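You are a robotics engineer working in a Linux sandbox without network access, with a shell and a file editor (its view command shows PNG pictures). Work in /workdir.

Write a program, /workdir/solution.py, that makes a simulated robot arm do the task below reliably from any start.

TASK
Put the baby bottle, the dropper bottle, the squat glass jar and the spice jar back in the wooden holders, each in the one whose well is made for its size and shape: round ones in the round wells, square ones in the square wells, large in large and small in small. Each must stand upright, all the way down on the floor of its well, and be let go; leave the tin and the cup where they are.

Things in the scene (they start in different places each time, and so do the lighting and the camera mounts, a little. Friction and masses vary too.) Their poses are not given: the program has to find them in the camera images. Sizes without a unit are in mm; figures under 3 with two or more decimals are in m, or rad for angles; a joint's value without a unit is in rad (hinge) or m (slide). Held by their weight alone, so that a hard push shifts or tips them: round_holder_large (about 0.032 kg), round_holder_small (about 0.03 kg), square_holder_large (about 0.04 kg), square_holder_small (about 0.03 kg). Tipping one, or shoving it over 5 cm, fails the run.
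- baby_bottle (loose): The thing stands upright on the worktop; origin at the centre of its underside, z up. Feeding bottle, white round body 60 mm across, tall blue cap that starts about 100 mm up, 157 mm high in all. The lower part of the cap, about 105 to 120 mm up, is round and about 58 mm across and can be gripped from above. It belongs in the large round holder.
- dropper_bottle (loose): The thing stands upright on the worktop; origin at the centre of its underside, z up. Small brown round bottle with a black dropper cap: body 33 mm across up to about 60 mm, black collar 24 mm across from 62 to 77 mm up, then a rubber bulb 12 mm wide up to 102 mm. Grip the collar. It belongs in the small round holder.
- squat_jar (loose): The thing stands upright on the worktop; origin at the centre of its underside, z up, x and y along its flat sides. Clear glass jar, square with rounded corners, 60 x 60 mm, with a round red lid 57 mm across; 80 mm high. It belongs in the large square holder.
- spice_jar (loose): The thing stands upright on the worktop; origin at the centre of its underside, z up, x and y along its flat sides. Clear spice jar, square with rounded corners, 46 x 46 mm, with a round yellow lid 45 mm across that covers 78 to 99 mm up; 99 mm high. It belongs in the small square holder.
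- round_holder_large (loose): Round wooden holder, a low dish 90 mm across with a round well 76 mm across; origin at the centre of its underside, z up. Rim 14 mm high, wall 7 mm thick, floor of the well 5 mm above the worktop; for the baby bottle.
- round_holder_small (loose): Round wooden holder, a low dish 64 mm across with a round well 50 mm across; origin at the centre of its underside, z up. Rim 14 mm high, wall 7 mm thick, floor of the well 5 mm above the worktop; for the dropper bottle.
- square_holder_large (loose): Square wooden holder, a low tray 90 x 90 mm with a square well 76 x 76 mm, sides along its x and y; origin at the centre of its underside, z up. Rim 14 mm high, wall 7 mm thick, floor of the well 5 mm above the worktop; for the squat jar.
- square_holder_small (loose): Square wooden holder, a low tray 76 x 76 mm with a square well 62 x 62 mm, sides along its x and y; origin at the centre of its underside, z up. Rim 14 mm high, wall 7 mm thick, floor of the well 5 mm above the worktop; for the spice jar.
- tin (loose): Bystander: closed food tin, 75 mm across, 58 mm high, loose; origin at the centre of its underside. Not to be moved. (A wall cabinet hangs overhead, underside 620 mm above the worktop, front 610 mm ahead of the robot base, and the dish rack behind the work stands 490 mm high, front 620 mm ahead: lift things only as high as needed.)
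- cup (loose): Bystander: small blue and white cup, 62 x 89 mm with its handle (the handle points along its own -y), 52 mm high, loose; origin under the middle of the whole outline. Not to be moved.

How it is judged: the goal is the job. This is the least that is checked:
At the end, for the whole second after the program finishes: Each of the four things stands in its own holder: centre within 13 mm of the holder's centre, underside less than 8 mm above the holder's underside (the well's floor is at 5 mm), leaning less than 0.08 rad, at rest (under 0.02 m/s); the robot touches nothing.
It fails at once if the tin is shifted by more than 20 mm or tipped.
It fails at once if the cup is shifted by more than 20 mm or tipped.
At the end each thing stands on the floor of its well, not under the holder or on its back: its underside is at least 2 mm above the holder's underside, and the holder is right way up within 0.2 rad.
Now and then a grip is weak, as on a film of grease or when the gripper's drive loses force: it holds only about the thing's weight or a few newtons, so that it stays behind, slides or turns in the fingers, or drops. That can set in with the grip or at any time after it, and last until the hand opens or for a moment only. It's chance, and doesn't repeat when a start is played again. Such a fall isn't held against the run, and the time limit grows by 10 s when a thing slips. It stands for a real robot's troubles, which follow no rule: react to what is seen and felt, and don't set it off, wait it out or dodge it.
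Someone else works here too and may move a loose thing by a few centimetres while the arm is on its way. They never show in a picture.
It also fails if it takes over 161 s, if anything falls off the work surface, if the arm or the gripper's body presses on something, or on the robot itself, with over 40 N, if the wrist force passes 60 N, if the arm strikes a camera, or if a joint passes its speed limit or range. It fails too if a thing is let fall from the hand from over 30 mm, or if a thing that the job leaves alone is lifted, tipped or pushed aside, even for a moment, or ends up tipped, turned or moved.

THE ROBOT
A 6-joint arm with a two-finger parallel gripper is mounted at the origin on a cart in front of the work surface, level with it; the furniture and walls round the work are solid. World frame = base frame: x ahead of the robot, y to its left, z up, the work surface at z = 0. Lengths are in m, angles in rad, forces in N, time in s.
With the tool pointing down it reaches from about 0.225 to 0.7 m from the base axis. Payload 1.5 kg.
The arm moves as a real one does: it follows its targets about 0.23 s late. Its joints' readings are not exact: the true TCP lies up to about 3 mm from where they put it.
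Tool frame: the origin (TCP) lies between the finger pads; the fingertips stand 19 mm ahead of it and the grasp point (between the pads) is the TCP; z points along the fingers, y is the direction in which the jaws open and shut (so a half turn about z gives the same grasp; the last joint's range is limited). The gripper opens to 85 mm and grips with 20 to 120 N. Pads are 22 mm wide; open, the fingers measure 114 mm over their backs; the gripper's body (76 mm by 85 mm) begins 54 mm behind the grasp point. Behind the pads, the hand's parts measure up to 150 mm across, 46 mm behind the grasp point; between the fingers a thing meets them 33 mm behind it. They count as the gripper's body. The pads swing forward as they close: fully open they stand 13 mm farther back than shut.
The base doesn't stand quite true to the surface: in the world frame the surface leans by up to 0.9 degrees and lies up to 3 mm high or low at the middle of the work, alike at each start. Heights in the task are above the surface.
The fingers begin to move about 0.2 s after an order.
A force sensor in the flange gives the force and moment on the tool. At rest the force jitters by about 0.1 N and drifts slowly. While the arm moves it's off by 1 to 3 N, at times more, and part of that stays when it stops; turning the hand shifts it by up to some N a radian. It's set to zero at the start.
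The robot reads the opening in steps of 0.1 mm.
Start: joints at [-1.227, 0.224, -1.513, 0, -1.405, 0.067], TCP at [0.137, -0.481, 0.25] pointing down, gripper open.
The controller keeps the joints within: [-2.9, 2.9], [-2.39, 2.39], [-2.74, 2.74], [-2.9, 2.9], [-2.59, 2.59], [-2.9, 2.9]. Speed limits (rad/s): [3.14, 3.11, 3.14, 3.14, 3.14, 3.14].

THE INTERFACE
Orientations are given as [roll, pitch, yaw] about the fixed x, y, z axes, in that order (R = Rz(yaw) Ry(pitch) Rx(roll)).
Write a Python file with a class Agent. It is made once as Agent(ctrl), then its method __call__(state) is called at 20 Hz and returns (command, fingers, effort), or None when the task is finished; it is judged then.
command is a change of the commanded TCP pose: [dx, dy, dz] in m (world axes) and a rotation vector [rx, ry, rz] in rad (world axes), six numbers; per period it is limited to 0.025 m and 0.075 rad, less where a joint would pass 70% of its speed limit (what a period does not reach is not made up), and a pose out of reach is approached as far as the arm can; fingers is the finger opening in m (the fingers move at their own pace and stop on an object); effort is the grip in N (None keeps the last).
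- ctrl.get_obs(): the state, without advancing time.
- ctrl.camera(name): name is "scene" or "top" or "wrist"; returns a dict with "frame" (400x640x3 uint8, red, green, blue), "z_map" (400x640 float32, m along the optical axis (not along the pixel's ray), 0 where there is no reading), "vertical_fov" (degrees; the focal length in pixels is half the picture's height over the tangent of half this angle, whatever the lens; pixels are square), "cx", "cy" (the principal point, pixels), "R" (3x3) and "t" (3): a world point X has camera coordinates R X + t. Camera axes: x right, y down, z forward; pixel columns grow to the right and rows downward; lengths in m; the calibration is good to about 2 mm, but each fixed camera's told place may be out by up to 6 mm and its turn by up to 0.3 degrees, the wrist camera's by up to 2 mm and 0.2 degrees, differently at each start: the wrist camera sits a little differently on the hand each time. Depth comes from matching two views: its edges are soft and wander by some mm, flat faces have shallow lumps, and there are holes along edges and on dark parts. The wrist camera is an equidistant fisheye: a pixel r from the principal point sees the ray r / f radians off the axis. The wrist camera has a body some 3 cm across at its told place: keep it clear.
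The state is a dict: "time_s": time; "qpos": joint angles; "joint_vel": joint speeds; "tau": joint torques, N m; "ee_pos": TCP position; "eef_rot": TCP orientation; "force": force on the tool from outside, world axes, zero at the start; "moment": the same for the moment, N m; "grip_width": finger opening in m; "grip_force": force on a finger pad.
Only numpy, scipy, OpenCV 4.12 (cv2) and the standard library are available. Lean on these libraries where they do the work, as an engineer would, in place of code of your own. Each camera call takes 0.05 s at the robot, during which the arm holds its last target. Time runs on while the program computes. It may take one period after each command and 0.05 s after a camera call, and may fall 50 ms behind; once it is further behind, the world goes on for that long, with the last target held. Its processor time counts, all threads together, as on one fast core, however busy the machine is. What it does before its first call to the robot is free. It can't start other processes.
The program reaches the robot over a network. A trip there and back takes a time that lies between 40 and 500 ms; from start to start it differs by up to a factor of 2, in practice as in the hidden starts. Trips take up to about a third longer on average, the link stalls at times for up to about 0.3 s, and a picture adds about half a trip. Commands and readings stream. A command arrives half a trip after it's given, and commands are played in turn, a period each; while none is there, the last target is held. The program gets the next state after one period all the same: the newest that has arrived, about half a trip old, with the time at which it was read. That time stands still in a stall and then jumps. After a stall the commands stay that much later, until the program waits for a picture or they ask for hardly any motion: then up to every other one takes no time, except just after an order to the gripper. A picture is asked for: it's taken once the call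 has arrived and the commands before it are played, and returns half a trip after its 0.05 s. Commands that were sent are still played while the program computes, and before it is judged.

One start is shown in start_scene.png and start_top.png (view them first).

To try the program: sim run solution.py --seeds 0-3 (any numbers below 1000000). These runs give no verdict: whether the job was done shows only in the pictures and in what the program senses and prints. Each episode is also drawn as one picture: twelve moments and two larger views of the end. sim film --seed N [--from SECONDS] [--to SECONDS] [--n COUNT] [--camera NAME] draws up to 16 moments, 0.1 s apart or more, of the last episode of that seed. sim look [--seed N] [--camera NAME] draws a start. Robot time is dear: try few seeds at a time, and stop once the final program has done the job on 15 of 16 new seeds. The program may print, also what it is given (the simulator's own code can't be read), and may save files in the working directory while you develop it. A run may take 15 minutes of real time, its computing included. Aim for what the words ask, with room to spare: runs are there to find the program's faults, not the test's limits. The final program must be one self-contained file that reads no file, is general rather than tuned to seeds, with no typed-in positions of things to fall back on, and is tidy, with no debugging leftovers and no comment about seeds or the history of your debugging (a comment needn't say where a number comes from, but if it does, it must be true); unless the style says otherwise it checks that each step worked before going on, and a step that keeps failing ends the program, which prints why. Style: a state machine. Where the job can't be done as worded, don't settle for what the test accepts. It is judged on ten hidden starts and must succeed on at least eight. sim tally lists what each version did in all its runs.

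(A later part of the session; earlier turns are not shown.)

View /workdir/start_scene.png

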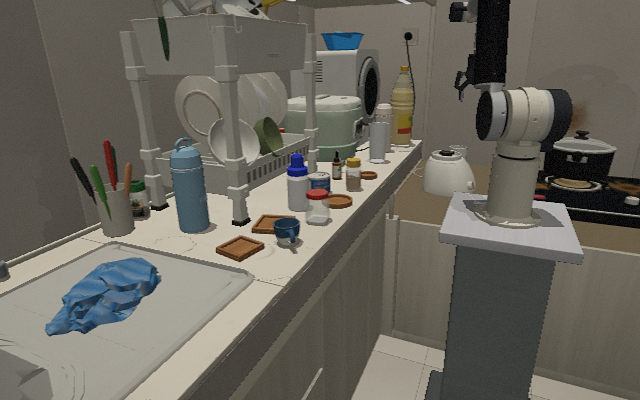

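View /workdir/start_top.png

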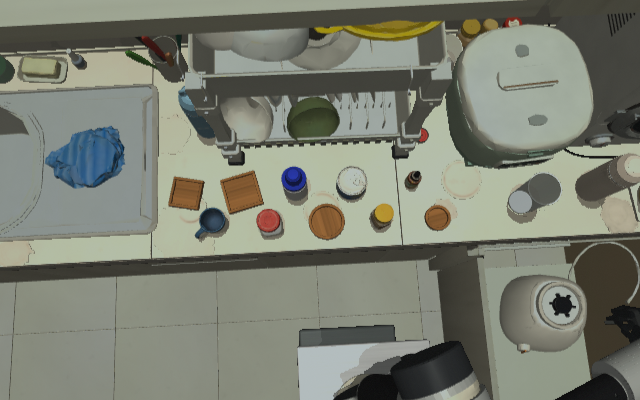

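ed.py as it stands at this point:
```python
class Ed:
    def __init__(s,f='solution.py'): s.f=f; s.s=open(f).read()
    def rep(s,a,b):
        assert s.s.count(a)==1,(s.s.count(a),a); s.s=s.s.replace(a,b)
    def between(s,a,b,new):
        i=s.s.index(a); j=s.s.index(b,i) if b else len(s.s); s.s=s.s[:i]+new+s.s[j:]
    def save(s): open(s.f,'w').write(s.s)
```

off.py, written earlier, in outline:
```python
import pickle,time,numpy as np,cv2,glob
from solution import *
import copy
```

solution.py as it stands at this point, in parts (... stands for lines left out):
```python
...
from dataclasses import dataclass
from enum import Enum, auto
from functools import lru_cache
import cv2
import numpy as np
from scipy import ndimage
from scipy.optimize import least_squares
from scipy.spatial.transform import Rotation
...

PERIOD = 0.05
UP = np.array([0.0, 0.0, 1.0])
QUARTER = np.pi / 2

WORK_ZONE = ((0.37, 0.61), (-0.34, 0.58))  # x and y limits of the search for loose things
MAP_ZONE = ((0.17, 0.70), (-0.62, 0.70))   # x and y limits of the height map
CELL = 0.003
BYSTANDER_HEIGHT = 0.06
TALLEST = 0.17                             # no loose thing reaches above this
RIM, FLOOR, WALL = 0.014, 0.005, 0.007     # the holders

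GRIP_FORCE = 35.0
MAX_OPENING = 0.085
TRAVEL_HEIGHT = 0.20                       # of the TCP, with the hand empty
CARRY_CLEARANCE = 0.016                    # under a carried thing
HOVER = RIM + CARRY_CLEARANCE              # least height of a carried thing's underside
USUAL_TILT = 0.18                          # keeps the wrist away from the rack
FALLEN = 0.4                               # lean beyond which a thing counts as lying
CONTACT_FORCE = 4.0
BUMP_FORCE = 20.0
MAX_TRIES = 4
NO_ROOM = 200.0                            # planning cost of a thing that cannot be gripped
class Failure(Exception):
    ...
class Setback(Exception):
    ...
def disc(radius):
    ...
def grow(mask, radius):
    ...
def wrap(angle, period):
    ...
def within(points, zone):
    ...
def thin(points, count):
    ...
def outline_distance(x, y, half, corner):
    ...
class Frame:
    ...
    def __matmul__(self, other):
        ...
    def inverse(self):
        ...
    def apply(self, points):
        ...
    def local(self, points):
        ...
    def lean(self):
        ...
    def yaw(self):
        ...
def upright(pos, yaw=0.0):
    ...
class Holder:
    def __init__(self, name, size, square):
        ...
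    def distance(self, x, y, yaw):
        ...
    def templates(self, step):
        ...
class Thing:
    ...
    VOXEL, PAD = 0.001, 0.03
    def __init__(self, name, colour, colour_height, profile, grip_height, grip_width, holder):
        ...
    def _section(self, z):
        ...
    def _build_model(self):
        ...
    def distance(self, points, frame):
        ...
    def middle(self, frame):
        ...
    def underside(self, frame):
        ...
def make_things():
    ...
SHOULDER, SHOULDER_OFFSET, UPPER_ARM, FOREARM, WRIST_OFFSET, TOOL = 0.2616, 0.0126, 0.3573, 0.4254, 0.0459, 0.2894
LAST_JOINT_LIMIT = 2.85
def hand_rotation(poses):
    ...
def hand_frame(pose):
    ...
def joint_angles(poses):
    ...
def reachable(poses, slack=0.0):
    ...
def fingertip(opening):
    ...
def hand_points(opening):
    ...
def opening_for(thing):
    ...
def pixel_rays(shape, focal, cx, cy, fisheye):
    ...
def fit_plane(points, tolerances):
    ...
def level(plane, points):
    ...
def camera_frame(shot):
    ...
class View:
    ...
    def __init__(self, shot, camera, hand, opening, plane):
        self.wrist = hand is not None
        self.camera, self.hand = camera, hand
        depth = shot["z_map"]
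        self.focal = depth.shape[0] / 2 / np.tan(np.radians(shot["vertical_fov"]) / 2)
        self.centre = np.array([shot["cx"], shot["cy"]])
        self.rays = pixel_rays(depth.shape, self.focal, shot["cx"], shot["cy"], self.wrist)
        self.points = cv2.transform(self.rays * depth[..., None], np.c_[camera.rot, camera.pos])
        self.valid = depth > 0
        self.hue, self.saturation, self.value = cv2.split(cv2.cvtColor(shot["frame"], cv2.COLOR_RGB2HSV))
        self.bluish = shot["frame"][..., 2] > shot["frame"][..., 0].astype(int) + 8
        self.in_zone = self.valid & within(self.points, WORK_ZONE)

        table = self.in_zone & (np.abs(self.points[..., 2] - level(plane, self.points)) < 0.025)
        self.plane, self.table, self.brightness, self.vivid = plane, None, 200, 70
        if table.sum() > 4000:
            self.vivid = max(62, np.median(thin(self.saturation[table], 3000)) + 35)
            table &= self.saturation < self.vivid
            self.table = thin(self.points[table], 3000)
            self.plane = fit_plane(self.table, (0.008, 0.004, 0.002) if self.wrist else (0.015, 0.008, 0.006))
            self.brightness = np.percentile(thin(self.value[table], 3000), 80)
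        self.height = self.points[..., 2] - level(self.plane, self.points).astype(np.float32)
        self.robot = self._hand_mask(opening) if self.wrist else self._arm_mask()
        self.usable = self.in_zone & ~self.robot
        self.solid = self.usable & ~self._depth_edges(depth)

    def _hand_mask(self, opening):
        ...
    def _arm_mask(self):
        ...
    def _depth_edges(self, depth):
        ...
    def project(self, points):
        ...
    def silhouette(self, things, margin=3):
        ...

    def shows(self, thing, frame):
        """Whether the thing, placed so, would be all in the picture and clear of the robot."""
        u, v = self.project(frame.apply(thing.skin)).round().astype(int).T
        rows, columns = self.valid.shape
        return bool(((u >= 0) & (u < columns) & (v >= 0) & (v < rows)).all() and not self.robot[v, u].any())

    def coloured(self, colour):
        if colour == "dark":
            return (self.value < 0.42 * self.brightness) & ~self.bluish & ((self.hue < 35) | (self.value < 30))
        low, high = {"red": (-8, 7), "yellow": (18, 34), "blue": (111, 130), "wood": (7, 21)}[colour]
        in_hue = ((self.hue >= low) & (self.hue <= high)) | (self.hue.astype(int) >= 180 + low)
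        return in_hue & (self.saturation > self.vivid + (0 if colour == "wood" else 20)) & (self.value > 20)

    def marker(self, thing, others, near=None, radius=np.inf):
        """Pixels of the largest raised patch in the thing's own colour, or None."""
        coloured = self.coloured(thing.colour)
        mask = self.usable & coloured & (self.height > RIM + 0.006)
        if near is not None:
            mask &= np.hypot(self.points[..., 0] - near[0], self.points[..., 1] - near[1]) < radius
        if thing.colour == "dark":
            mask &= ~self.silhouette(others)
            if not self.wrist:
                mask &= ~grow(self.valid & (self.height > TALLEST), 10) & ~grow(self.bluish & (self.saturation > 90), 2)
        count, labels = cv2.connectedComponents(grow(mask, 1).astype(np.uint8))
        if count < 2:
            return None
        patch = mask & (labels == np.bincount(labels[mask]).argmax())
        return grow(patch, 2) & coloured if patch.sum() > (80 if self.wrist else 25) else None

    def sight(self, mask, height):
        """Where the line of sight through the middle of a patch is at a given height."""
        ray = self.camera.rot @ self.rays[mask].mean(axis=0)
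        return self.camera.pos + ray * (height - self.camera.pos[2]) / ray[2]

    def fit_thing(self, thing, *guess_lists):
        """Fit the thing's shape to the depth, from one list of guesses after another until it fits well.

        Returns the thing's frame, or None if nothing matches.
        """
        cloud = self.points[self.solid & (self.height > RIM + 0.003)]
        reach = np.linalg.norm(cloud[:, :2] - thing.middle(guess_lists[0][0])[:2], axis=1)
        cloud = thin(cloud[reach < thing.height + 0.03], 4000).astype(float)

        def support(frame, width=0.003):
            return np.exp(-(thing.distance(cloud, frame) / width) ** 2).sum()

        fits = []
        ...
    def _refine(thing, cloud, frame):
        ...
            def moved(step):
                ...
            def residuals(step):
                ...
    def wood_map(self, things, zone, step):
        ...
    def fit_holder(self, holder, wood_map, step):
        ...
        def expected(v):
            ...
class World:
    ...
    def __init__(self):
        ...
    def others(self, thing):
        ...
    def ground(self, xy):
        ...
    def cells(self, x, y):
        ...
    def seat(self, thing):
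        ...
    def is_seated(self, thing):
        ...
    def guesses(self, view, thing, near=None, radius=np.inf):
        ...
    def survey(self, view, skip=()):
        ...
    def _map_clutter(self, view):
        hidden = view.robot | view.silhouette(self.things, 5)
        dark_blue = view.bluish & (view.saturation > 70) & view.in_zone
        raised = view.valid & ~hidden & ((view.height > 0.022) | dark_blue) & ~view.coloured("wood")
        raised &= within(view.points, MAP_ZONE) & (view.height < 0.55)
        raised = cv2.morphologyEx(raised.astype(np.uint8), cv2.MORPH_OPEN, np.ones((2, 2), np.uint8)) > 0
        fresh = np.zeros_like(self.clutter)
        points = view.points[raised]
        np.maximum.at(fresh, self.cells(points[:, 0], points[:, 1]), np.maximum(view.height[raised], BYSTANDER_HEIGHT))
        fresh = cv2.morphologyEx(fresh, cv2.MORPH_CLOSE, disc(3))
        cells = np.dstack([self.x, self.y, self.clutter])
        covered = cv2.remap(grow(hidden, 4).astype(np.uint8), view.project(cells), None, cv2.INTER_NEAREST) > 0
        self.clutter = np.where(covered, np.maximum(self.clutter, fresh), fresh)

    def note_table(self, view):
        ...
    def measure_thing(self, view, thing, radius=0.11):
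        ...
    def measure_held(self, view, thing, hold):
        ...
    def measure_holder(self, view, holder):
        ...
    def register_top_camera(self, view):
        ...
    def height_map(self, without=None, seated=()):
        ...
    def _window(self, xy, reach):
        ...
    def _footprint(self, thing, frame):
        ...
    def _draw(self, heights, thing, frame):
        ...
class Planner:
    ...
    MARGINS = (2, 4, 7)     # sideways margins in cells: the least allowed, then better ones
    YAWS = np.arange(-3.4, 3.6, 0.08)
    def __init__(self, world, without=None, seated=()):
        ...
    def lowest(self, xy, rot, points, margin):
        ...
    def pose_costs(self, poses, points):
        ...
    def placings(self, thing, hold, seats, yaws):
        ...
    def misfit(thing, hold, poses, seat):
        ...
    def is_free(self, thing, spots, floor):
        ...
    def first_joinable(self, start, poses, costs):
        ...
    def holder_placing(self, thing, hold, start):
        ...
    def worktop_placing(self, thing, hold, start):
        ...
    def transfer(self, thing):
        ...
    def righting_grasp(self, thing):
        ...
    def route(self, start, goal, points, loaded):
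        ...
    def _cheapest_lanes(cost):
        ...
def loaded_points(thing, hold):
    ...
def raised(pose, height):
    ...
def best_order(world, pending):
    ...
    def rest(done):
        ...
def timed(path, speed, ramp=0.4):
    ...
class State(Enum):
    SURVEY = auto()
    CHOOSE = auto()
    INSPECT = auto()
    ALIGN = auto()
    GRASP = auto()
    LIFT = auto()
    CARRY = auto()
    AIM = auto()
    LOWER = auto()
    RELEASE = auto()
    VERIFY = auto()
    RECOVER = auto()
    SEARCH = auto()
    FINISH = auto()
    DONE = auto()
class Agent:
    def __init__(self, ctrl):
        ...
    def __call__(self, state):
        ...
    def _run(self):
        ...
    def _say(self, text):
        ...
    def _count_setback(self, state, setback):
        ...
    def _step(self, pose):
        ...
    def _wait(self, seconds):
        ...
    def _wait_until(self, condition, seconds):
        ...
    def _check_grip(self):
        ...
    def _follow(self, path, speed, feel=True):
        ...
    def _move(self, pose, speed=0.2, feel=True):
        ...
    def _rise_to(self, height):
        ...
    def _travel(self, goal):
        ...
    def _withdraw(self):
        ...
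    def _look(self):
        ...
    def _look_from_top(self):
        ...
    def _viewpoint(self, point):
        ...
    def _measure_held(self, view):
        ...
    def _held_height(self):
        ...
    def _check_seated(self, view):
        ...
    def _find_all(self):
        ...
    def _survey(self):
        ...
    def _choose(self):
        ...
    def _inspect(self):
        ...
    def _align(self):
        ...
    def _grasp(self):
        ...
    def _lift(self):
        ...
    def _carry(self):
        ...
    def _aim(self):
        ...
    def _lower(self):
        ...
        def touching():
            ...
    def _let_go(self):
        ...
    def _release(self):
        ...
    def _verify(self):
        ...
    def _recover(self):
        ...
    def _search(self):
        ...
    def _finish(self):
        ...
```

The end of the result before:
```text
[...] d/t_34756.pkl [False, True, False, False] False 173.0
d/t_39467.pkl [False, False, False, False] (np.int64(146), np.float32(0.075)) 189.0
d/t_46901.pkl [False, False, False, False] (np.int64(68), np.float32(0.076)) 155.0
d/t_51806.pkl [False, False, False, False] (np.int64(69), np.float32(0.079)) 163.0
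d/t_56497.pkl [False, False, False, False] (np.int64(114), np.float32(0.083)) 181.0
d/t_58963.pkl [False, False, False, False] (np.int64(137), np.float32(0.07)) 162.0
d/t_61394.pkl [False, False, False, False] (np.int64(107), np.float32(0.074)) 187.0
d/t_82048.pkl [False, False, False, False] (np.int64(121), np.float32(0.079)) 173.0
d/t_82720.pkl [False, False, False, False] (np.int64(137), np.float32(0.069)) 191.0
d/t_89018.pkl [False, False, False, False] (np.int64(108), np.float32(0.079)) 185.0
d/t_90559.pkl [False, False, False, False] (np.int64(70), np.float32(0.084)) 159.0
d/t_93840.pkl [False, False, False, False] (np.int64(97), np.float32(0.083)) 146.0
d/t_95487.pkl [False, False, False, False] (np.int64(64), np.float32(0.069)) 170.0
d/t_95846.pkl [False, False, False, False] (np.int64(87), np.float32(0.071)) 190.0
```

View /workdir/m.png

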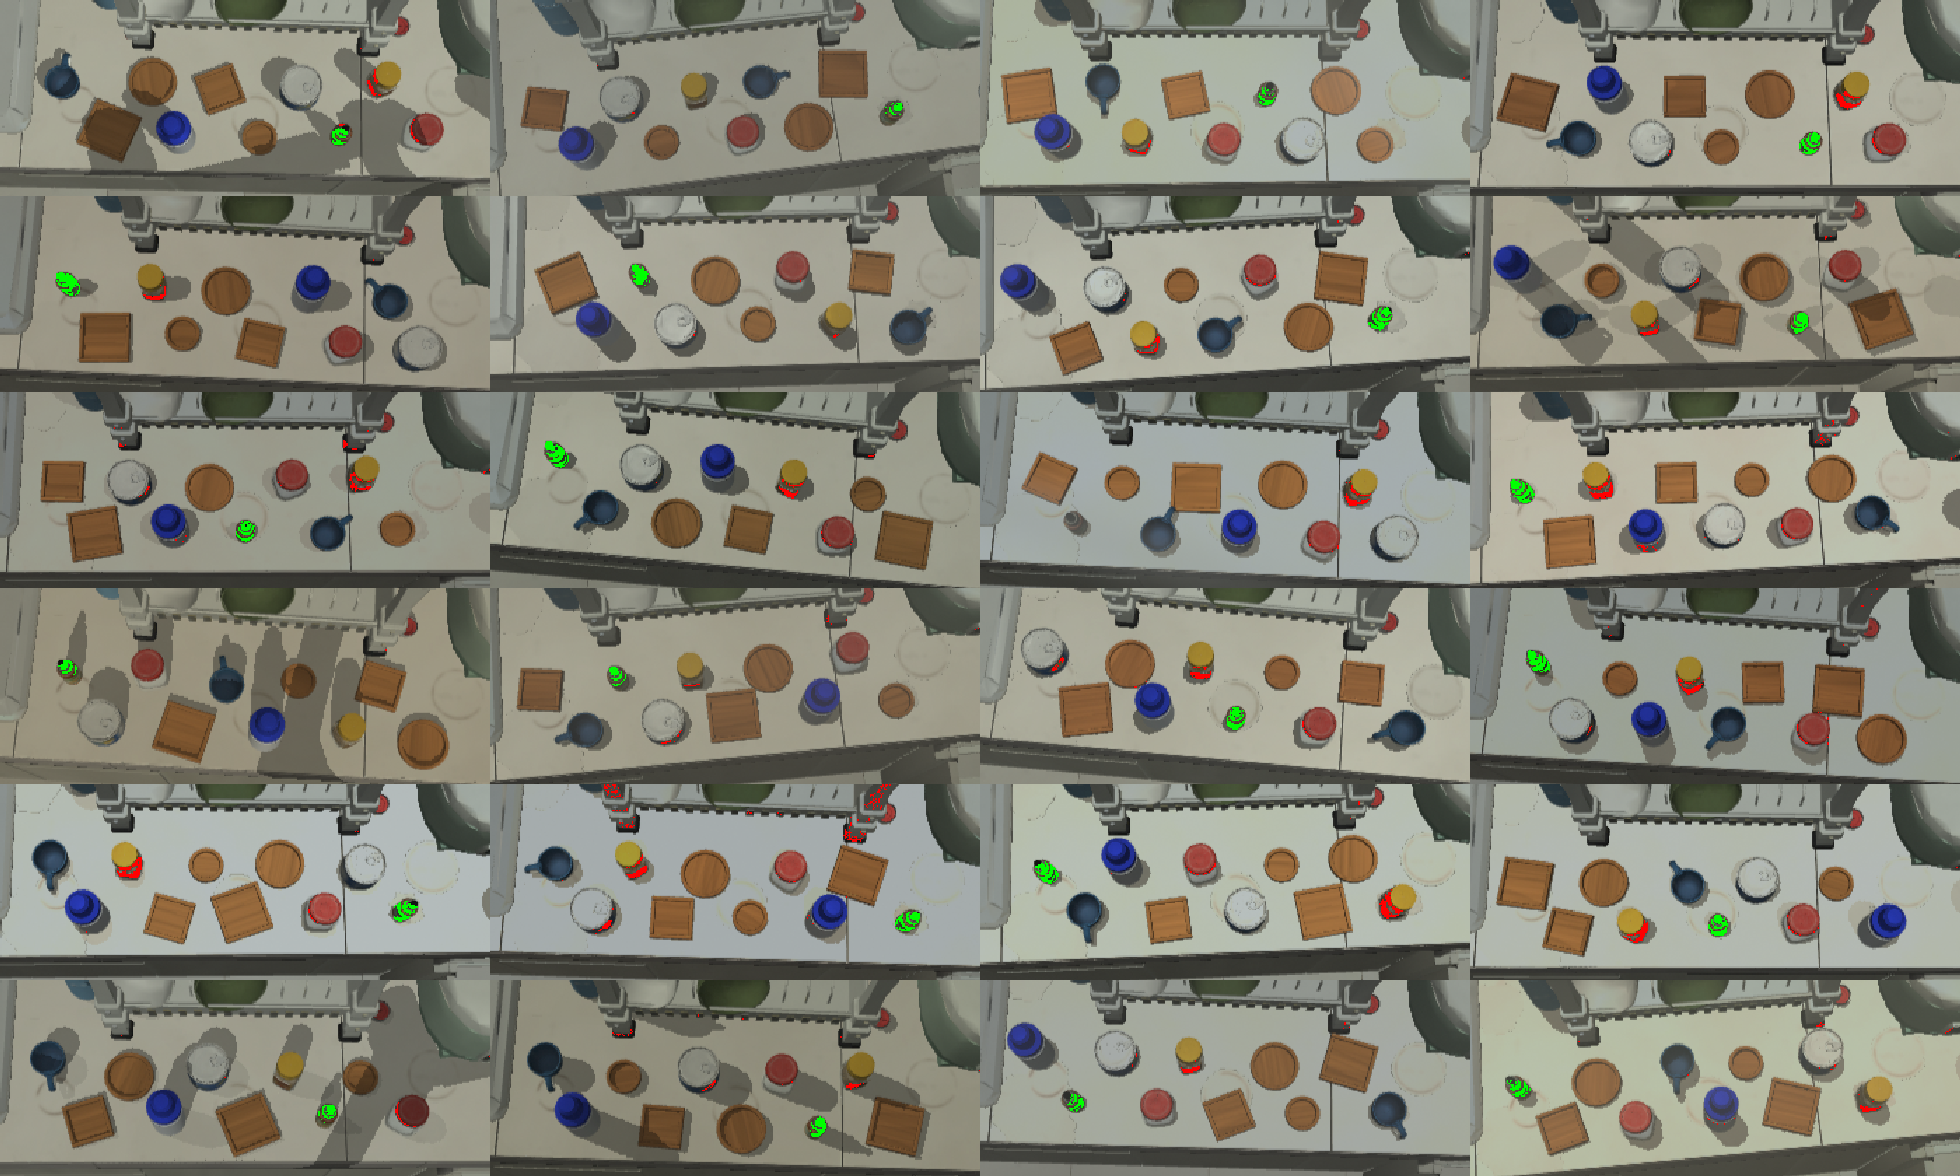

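```bash
cd /workdir; python3 - <<'E'
from ed import Ed
e=Ed()
e.between('        self.hue, self.saturation, self.value =','        self.robot =','''        self.in_zone = self.valid & within(self.points, WORK_ZONE)

        table = self.in_zone & (np.abs(self.points[..., 2] - level(plane, self.points)) < 0.025)
        table &= cv2.cvtColor(shot["frame"], cv2.COLOR_RGB2HSV)[..., 1] < 85
        self.plane, self.table, white = plane, None, np.full(3, 200.0)
        if table.sum() > 4000:
            self.table = thin(self.points[table], 3000)
            self.plane = fit_plane(self.table, (0.008, 0.004, 0.002) if self.wrist else (0.015, 0.008, 0.006))
            white = np.percentile(thin(shot["frame"][table], 3000), 70, axis=0)
        self.height = self.points[..., 2] - level(self.plane, self.points).astype(np.float32)

        balanced = cv2.transform(shot["frame"], np.diag(WHITE / white))
        self.hue, self.saturation, self.value = cv2.split(cv2.cvtColor(balanced, cv2.COLOR_RGB2HSV))
        self.bluish = (self.hue > 90) & (self.hue < 135) & (self.saturation > 60) & (self.value > 30)
''')
e.rep('''CELL = 0.003
''','''CELL = 0.003
WHITE = 200                                # pictures are balanced so that the lit worktop has this grey
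HUES = {"red": (-8, 5), "yellow": (16, 34), "blue": (112, 130), "wood": (5, 19)}
''')
e.between('    def coloured','    def sight','''    def coloured(self, colour):
        """Pixels of a colour. Saturation is judged against the neighbourhood, as a lens may be hazy in places."""
        if colour == "dark":
            return (self.value < (0.5 if self.wrist else 0.72) * WHITE) & ~self.bluish
        low, high = HUES[colour]
        in_hue = ((self.hue.astype(np.int16) - low) % 180 <= high - low) & (self.value > 20)
        vivid = cv2.dilate(cv2.medianBlur(self.saturation * in_hue, 5), np.ones((31, 31), np.uint8))
        return in_hue & (self.saturation > 35) & (self.saturation > vivid // 2)

    def _bulky(self):
        """What the top camera sees of the furniture, the tin and the cup."""
        raised = self.valid & (self.height > 0.025) & ~self.robot
        _, labels = cv2.connectedComponents(raised.astype(np.uint8))
        fixed = raised & ((self.height > TALLEST + 0.02) | (self.points[..., 0] > WORK_ZONE[0][1] + 0.02))
        broad = cv2.morphologyEx(raised.astype(np.uint8), cv2.MORPH_OPEN, disc(11)) > 0
        blue = cv2.morphologyEx(self.bluish.astype(np.uint8), cv2.MORPH_OPEN, disc(1)) > 0
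        furniture = np.isin(labels, np.unique(labels[fixed])) & (self.points[..., 0] > WORK_ZONE[0][1] - 0.03)
        return grow(furniture | fixed | broad | blue, 4)

    def marker(self, thing, others, near=None, radius=np.inf):
        """Pixels of the strongest raised patch in the thing's own colour, or None."""
        coloured = self.coloured(thing.colour)
        mask = self.usable & coloured & (self.height > RIM + 0.006)
        if near is not None:
            mask &= np.hypot(self.points[..., 0] - near[0], self.points[..., 1] - near[1]) < radius
        strength = self.saturation.astype(float) ** 2
        if thing.colour == "dark":
            mask &= ~self.silhouette(others) & ~(grow(self.bluish, 1) if self.wrist else self._bulky())
            strength = (WHITE - self.value.astype(float)) ** 2
        count, labels = cv2.connectedComponents(grow(mask, 1).astype(np.uint8))
        if count < 2:
            return None
        patch = mask & (labels == np.bincount(labels[mask], strength[mask]).argmax())
        return grow(patch, 2) & coloured if patch.sum() > (80 if self.wrist else 40) else None

''')
e.rep('''        dark_blue = view.bluish & (view.saturation > 70) & view.in_zone
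''','''        dark_blue = view.bluish & (view.value < 0.7 * WHITE) & view.in_zone & (view.height > 0.008)
''')
e.rep('''((view.height > 0.022) | dark_blue) & ~view.coloured("wood")
''','''((view.height > 0.022) | dark_blue)
        raised &= ~view.coloured("wood") | (view.height > 0.035)
''')
e.save()
E
cat > col.py <<'E'
from off import *
ims=[]
for f in sorted(glob.glob('d/t_*')):
    d=pickle.load(open(f,'rb'));W=fresh()
    v=View(d['top'],camera_frame(d['top']),None,0,W.plane);W.survey(v)
    im=d['top']['frame'][...,::-1].copy();o=[]
    k=v.coloured('wood');im[k]=(255,255,255);o.append(np.percentile(v.hue[k&v.in_zone],[10,50,90]))
    th=W.things[1];k=v.coloured('dark')&v.usable&(v.height>.02)&~v._bulky()&~v.silhouette(W.others(th));im[k]=(0,0,255)
    for th in W.things:
        m=v.marker(th,W.others(th));im[m]=(0,255,0);o.append((int(m.sum()),np.percentile((v.hue[m].astype(int)+10)%180-10,[10,50,90]).round() if th.colour!='dark' else np.percentile(v.height[m&v.valid],90).round(3)))
    print(f[4:9],*o)
    ims.append(cv2.resize(im[125:265,150:500],None,fx=1.4,fy=1.4,interpolation=0))
cv2.imwrite('m2.png',np.vstack([np.hstack(ims[i:i+4]) for i in range(0,24,4)]))
E
python3 col.py | sed 's/array//g;s/np.float32//g'; OMP_NUM_THREADS=1 python3 off.py
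```

View /workdir/m2.png

View /workdir/m.png

```text
04345 [13. 14. 14.] (468, ([116., 117., 117.])) (409, (0.162)) (421, ([0., 0., 1.])) (291, ([22., 22., 22.]))
05331 [11. 12. 13.] (479, ([118., 118., 119.])) (230, (0.077)) (412, ([0., 0., 1.])) (288, ([21., 21., 22.]))
07102 [11. 12. 13.] (472, ([118., 118., 119.])) (340, (0.168)) (424, ([1., 1., 2.])) (311, ([19., 20., 21.]))
17590 [12. 13. 13.] (456, ([116., 117., 117.])) (214, (0.077)) (438, ([0., 0., 1.])) (311, ([22., 22., 23.]))
19311 [13. 14. 14.] (478, ([116., 117., 117.])) (266, (0.074)) (422, ([0., 0., 1.])) (302, ([22., 22., 23.]))
22788 [13. 14. 14.] (411, ([118., 118., 119.])) (205, (0.072)) (409, ([0., 0., 1.])) (296, ([21., 22., 22.]))
22997 [13. 13. 14.] (477, ([117., 118., 118.])) (502, (0.173)) (392, ([0., 0., 1.])) (296, ([22., 22., 22.]))
24755 [13. 13. 14.] (477, ([116., 117., 117.])) (232, (0.07)) (408, ([0., 0., 1.])) (306, ([22., 22., 23.]))
25548 [12. 13. 13.] (464, ([116., 117., 117.])) (469, (0.168)) (403, ([0., 0., 1.])) (301, ([21., 21., 22.]))
34652 [14. 15. 15.] (470, ([116., 117., 117.])) (482, (0.168)) (430, ([0., 0., 1.])) (309, ([22., 22., 23.]))
34756 [13. 13. 14.] (472, ([117., 117., 118.])) (247, (0.151)) (432, ([2., 2., 3.])) (342, ([19., 21., 22.]))
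39467 [13. 13. 13.] (462, ([116., 117., 117.])) (258, (0.071)) (402, ([0., 0., 1.])) (292, ([21., 22., 22.]))
46901 [13. 14. 14.] (503, ([116., 117., 117.])) (244, (0.071)) (423, ([0., 0., 1.])) (316, ([22., 22., 22.]))
51806 [12. 12. 13.] (472, ([118., 118., 119.])) (238, (0.074)) (406, ([-1.,  0.,  1.])) (273, ([21., 21., 22.]))
56497 [12. 13. 13.] (496, ([116., 117., 117.])) (224, (0.08)) (434, ([0., 0., 1.])) (287, ([22., 22., 23.]))
58963 [12. 12. 13.] (481, ([116., 117., 117.])) (339, (0.162)) (432, ([1., 1., 2.])) (312, ([20., 21., 22.]))
61394 [13. 14. 14.] (464, ([116., 117., 117.])) (221, (0.074)) (412, ([2., 2., 3.])) (324, ([20., 22., 23.]))
82048 [13. 14. 18.] (468, ([116., 117., 117.])) (241, (0.075)) (409, ([2., 3., 4.])) (330, ([20., 24., 25.]))
82720 [13. 13. 14.] (457, ([117., 117., 117.])) (204, (0.066)) (402, ([1., 1., 2.])) (319, ([21., 21., 21.]))
89018 [13. 14. 14.] (455, ([116., 117., 117.])) (211, (0.078)) (429, ([1., 2., 2.])) (290, ([21., 22., 22.]))
90559 [14. 14. 15.] (485, ([116., 117., 117.])) (265, (0.076)) (404, ([-1.,  0.,  1.])) (288, ([22., 22., 23.]))
93840 [13. 14. 14.] (504, ([116., 117., 117.])) (211, (0.078)) (410, ([0., 1., 1.])) (301, ([22., 22., 23.]))
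95487 [12. 13. 13.] (439, ([118., 118., 118.])) (168, (0.072)) (411, ([1., 1., 2.])) (285, ([20., 21., 21.]))
95846 [10. 11. 12.] (346, ([118., 119., 120.])) (255, (0.165)) (402, ([0., 0., 1.])) (279, ([18., 19., 19.]))
Traceback (most recent call last):
  File "/workdir/off.py", line 24, in <module>
    c2,path=pl.route(raised(g,HOVER),raised(p,HOVER),loaded_points(th,hand_frame(g).inverse()@th.frame),True);hs.append((round(float(c),1),int((path[:,2]-th.grip_height).max()*1000)));done.append(th)
                     ~~~~~~^^^^^^^^^
  File "/workdir/solution.py", line 872, in raised
    return pose + np.array([0, 0, height, 0, 0])
           ~~~~~^~~~~~~~~~~~~~~~~~~~~~~~~~~~~~~~
TypeError: unsupported operand type(s) for +: 'NoneType' and 'float'
```

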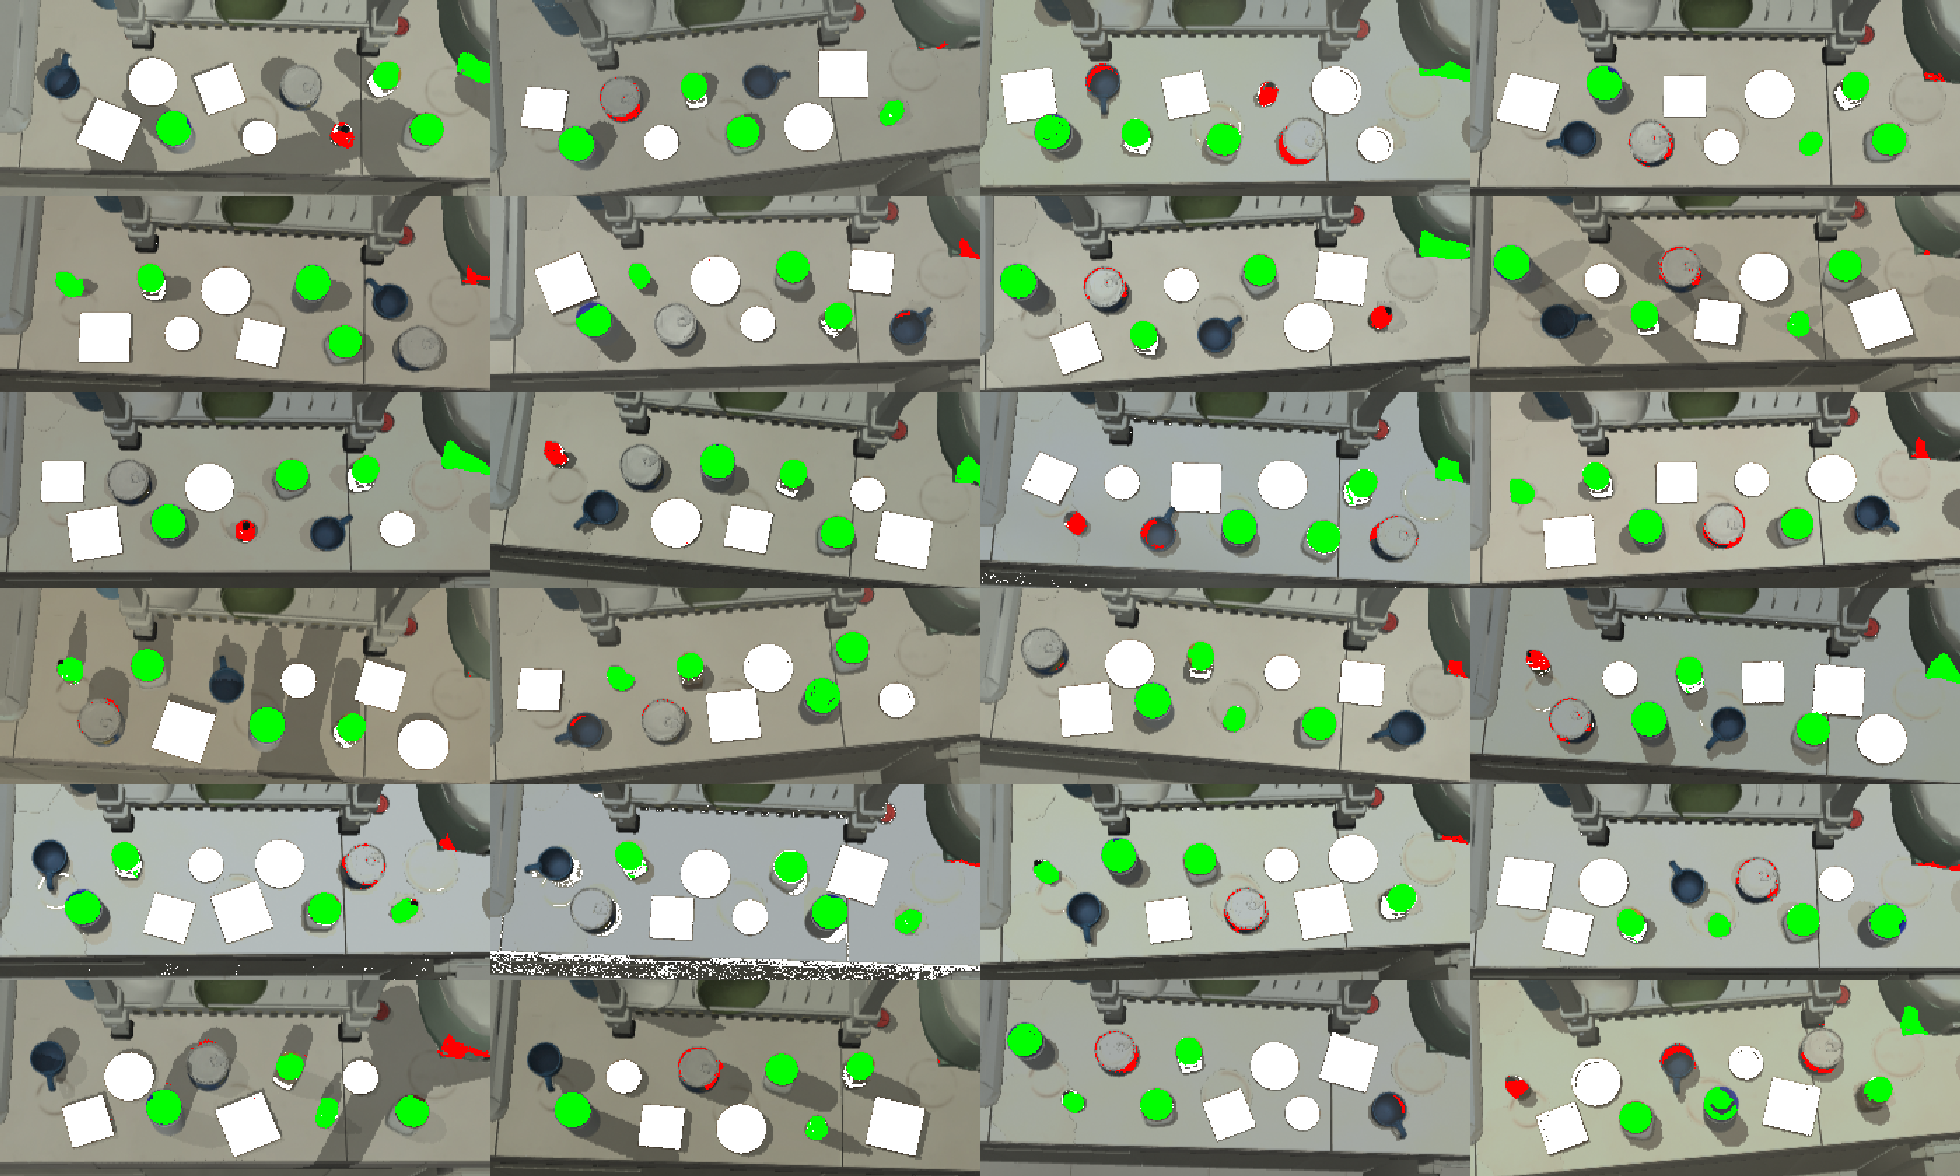

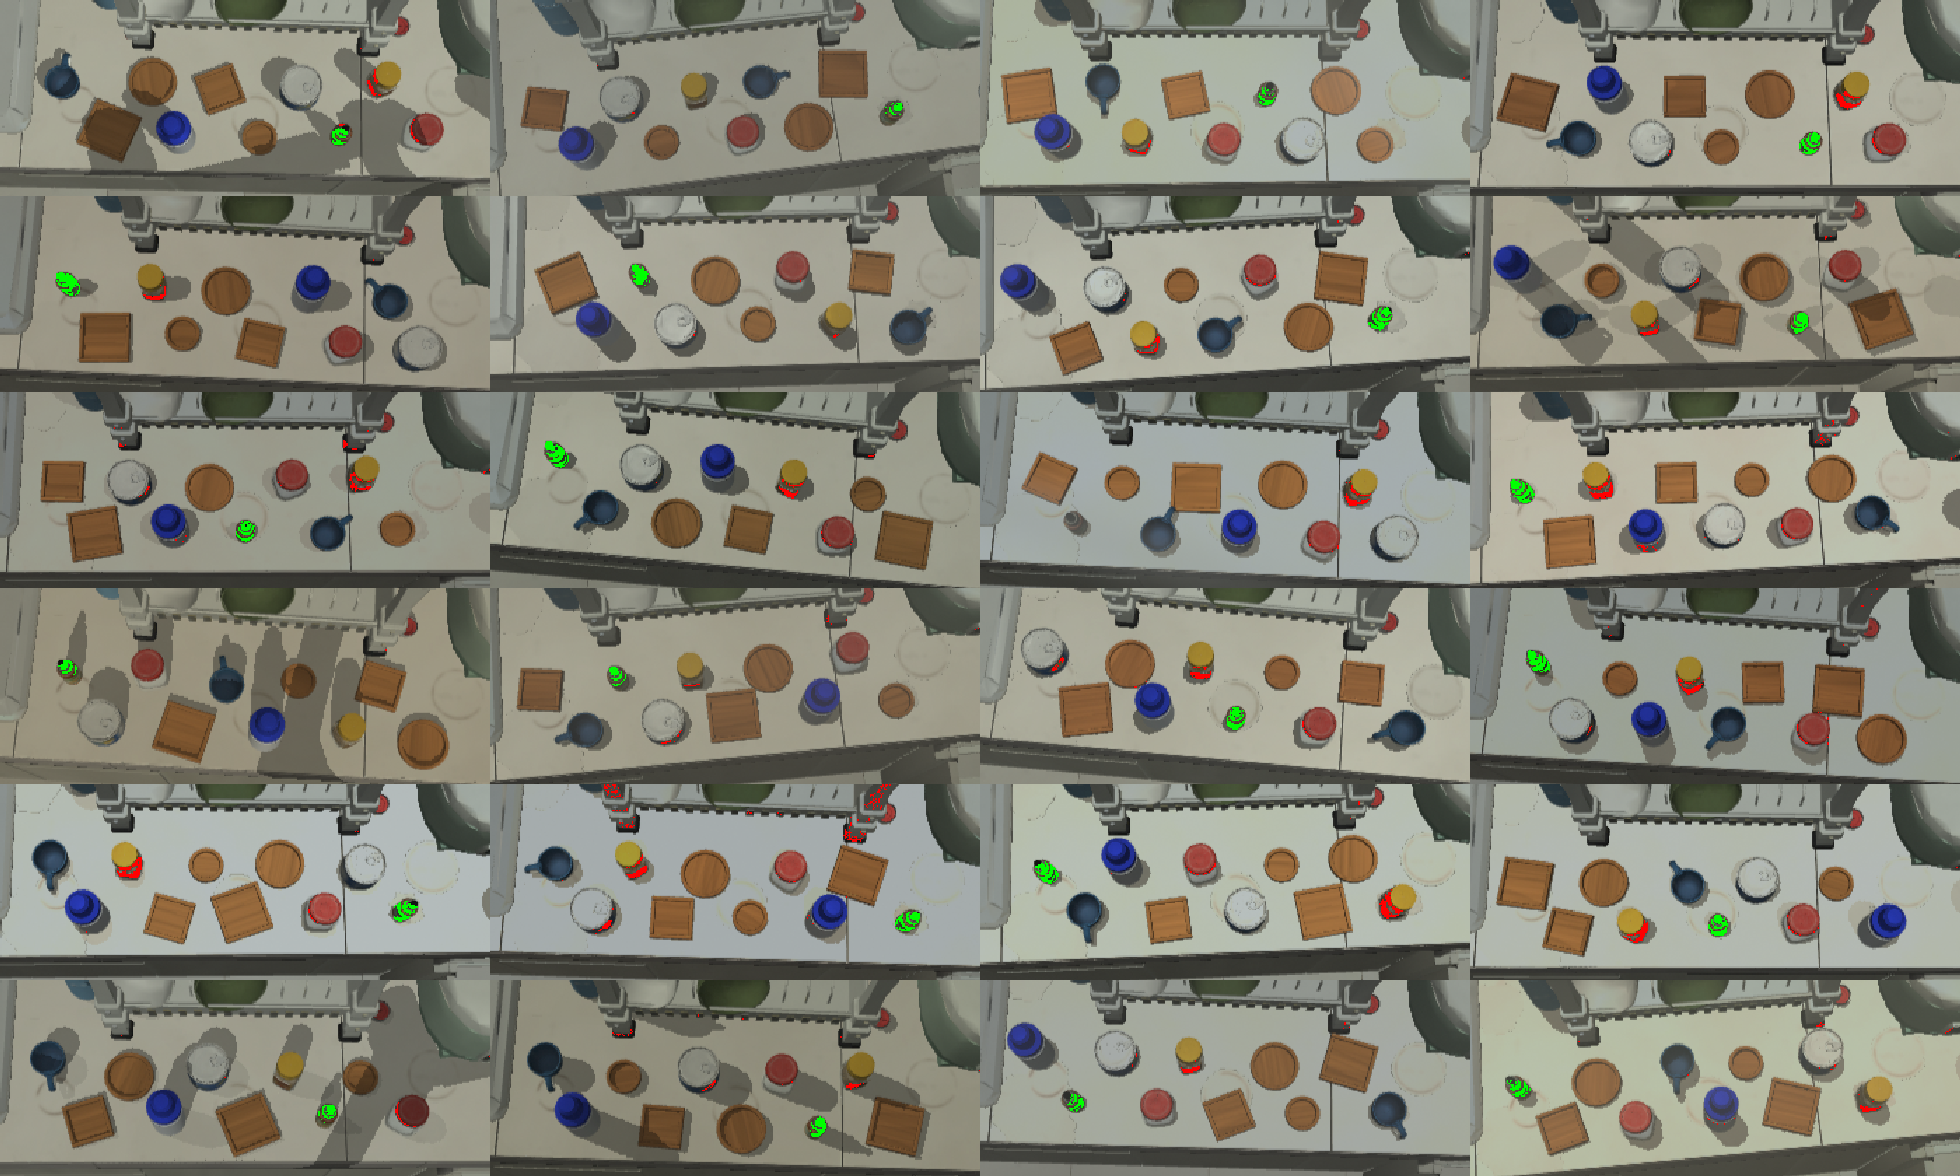

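```bash
cd /workdir; python3 - <<'E'
from ed import Ed
e=Ed()
e.between('    def _bulky','    def marker','''    def _slender(self, exclude):
        """Raised blobs in a top picture that are too small for the tin or furniture, and not blue like the cup."""
        raised = (self.valid & (self.height > RIM + 0.006) & ~self.robot & ~exclude).astype(np.uint8)
        _, labels = cv2.connectedComponents(cv2.morphologyEx(raised, cv2.MORPH_CLOSE, disc(2)))
        pixels = np.bincount(labels.ravel())
        area = pixels * (self.camera.pos[2] / self.focal) ** 2
        blue = np.bincount(labels.ravel(), grow(self.bluish & (self.value > 45), 2).ravel()) / pixels
        tall = np.bincount(labels.ravel(), (self.valid & (self.height > TALLEST)).ravel())
        return ((area < 0.0042) & (blue < 0.35) & (tall < 3))[labels]

''')
e.rep('''            mask &= ~self.silhouette(others) & ~(grow(self.bluish, 1) if self.wrist else self._bulky())
''','''            known = self.silhouette(others)
            if self.wrist:
                mask &= ~known & ~grow(self.bluish, 1) & ((self.hue < 30) | (self.hue > 170) | (self.value < 25))
            else:
                mask &= self._slender(known)
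''')
e.save()
E
sed -i 's/&~v._bulky()&~v.silhouette(W.others(th))/\&v._slender(v.silhouette(W.others(th)))/' col.py; python3 col.py | sed 's/array//g;s/np.float32//g' | cut -c 50-70 | xargs; OMP_NUM_THREADS=1 python3 off.py
```

View /workdir/m.png

```text
333, (0.07)) (421, ([ 230, (0.077)) (412, ( 215, (0.074)) (424, ( 214, (0.077)) (438, ( 266, (0.074)) (422, ( 205, (0.072)) (409, ( 237, (0.071)) (392, ( 232, (0.07)) (408, ([ 203, (0.073)) (403, ( 243, (0.071)) (430, ( 199, (0.077)) (432, ( 258, (0.071)) (402, ( 244, (0.071)) (423, ( 238, (0.074)) (406, ( 224, (0.08)) (434, ([ 211, (0.067)) (432, ( 221, (0.074)) (412, ( 241, (0.075)) (409, ( 204, (0.066)) (402, ( 211, (0.078)) (429, ( 265, (0.076)) (404, ( 211, (0.078)) (410, ( 168, (0.072)) (411, ( 201, (0.072)) (402, (
d/t_04345.pkl [0, 0, 0, 0] [(0.96, 0.88), (0.96, 0.89), (0.99, 0.88), (0.98, 0.88)] 1.17 [(0.1, 36), (0.8, 82), (0.5, 35), (0.3, 82)]
d/t_05331.pkl [0, 0, 0, 0] [(0.96, 0.88), (0.96, 0.88), (0.93, 0.89), (0.95, 0.8)] 1.05 [(0.1, 39), (0.7, 38), (0.7, 34), (0.5, 107)]
d/t_07102.pkl [0, 0, 0, 0] [(0.92, 0.89), (0.92, 0.89), (0.96, 0.77), (0.97, 0.89)] 1.3 [(0.0, 38), (0.8, 77), (0.5, 36), (0.8, 35)]
d/t_17590.pkl [0, 0, 0, 0] [(0.93, 0.88), (0.95, 0.88), (0.96, 0.89), (0.99, 0.9)] 1.1 [(0.1, 35), (0.8, 76), (0.5, 36), (0.2, 78)]
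d/t_19311.pkl [0, 0, 0, 0] [(0.92, 0.89), (0.95, 0.88), (0.98, 0.9), (0.97, 0.88)] 1.13 [(0.3, 41), (0.8, 40), (0.5, 41), (1.2, 41)]
d/t_22788.pkl [0, 0, 0, 0] [(0.96, 0.88), (0.96, 0.89), (0.9, 0.88), (0.95, 0.89)] 1.1 [(0.5, 40), (0.7, 77), (0.7, 40), (0.0, 41)]
d/t_22997.pkl [0, 0, 0, 0] [(0.92, 0.89), (0.92, 0.88), (0.94, 0.89), (0.93, 0.89)] 1.1 [(0.0, 45), (0.8, 44), (0.3, 44), (0.8, 86)]
d/t_24755.pkl [0, 0, 0, 0] [(0.95, 0.88), (0.95, 0.88), (0.99, 0.88), (0.97, 0.89)] 1.06 [(0.0, 42), (0.8, 85), (0.6, 85), (0.5, 41)]
d/t_25548.pkl [0, 0, 0, 0] [(0.94, 0.88), (0.93, 0.89), (0.95, 0.88), (0.97, 0.88)] 0.92 [(0.5, 42), (0.2, 84), (0.7, 84), (0.8, 42)]
d/t_34652.pkl [0, 0, 0, 0] [(0.96, 0.88), (0.92, 0.88), (0.96, 0.9), (0.97, 0.89)] 0.88 [(0.0, 39), (0.8, 76), (0.5, 36), (0.1, 37)]
d/t_34756.pkl [0, 0, 0, 0] [(0.96, 0.88), (0.93, 0.88), (0.94, 0.88), (0.94, 0.88)] 0.86 [(0.8, 74), (0.1, 38), (0.8, 36), (0.3, 37)]
d/t_39467.pkl [0, 0, 0, 0] [(0.92, 0.88), (0.95, 0.88), (0.97, 0.9), (0.96, 0.89)] 0.76 [(0.5, 38), (0.7, 36), (2.5, 36), (0.8, 78)]
d/t_46901.pkl [0, 0, 0, 0] [(0.95, 0.89), (0.95, 0.89), (0.98, 0.88), (0.98, 0.88)] 0.73 [(1.5, 38), (0.0, 38), (0.1, 40), (0.7, 79)]
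d/t_51806.pkl [0, 0, 0, 0] [(0.92, 0.88), (0.91, 0.88), (0.94, 0.89), (0.91, 0.89)] 1.06 [(0.0, 38), (0.5, 81), (1.1, 39), (0.8, 37)]
d/t_56497.pkl [0, 0, 0, 0] [(0.96, 0.76), (0.94, 0.89), (0.97, 0.89), (0.96, 0.89)] 1.05 [(0.3, 31), (0.2, 31), (0.8, 32), (0.5, 30)]
d/t_58963.pkl [0, 0, 0, 0] [(0.96, 0.89), (0.95, 0.88), (0.96, 0.79), (0.96, 0.89)] 1.09 [(0.7, 30), (0.0, 33), (0.5, 73), (0.2, 32)]
d/t_61394.pkl [0, 0, 0, 0] [(0.97, 0.88), (0.96, 0.88), (0.98, 0.88), (0.99, 0.88)] 1.07 [(0.2, 72), (0.7, 30), (0.1, 30), (0.5, 29)]
d/t_82048.pkl [0, 0, 0, 0] [(0.95, 0.89), (0.97, 0.89), (0.96, 0.83), (0.97, 0.9)] 1.26 [(0.2, 43), (0.5, 41), (0.3, 41), (0.1, 42)]
d/t_82720.pkl [0, 0, 0, 0] [(0.95, 0.89), (0.93, 0.88), (0.96, 0.89), (0.97, 0.9)] 1.12 [(0.3, 35), (0.5, 35), (0.5, 75), (0.8, 34)]
d/t_89018.pkl [0, 0, 0, 0] [(0.95, 0.88), (0.94, 0.88), (0.96, 0.87), (0.98, 0.88)] 1.3 [(0.8, 79), (0.1, 35), (0.8, 35), (0.6, 35)]
d/t_90559.pkl [0, 0, 0, 0] [(0.97, 0.83), (0.95, 0.87), (1.0, 0.88), (0.99, 0.88)] 1.16 [(0.5, 25), (1.2, 25), (0.0, 27), (0.1, 26)]
d/t_93840.pkl [0, 0, 0, 0] [(0.97, 0.89), (0.93, 0.88), (0.96, 0.88), (0.98, 0.88)] 1.33 [(1.6, 36), (0.0, 40), (0.8, 38), (0.5, 81)]
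d/t_95487.pkl [0, 0, 0, 0] [(0.95, 0.88), (0.94, 0.88), (0.94, 0.88), (0.97, 0.88)] 0.94 [(0.5, 40), (0.8, 39), (0.3, 38), (0.8, 39)]
d/t_95846.pkl [0, 0, 0, 0] [(0.91, 0.89), (0.92, 0.89), (0.95, 0.88), (0.93, 0.9)] 0.73 [(0.7, 81), (0.8, 81), (0.5, 80), (0.5, 41)]
```

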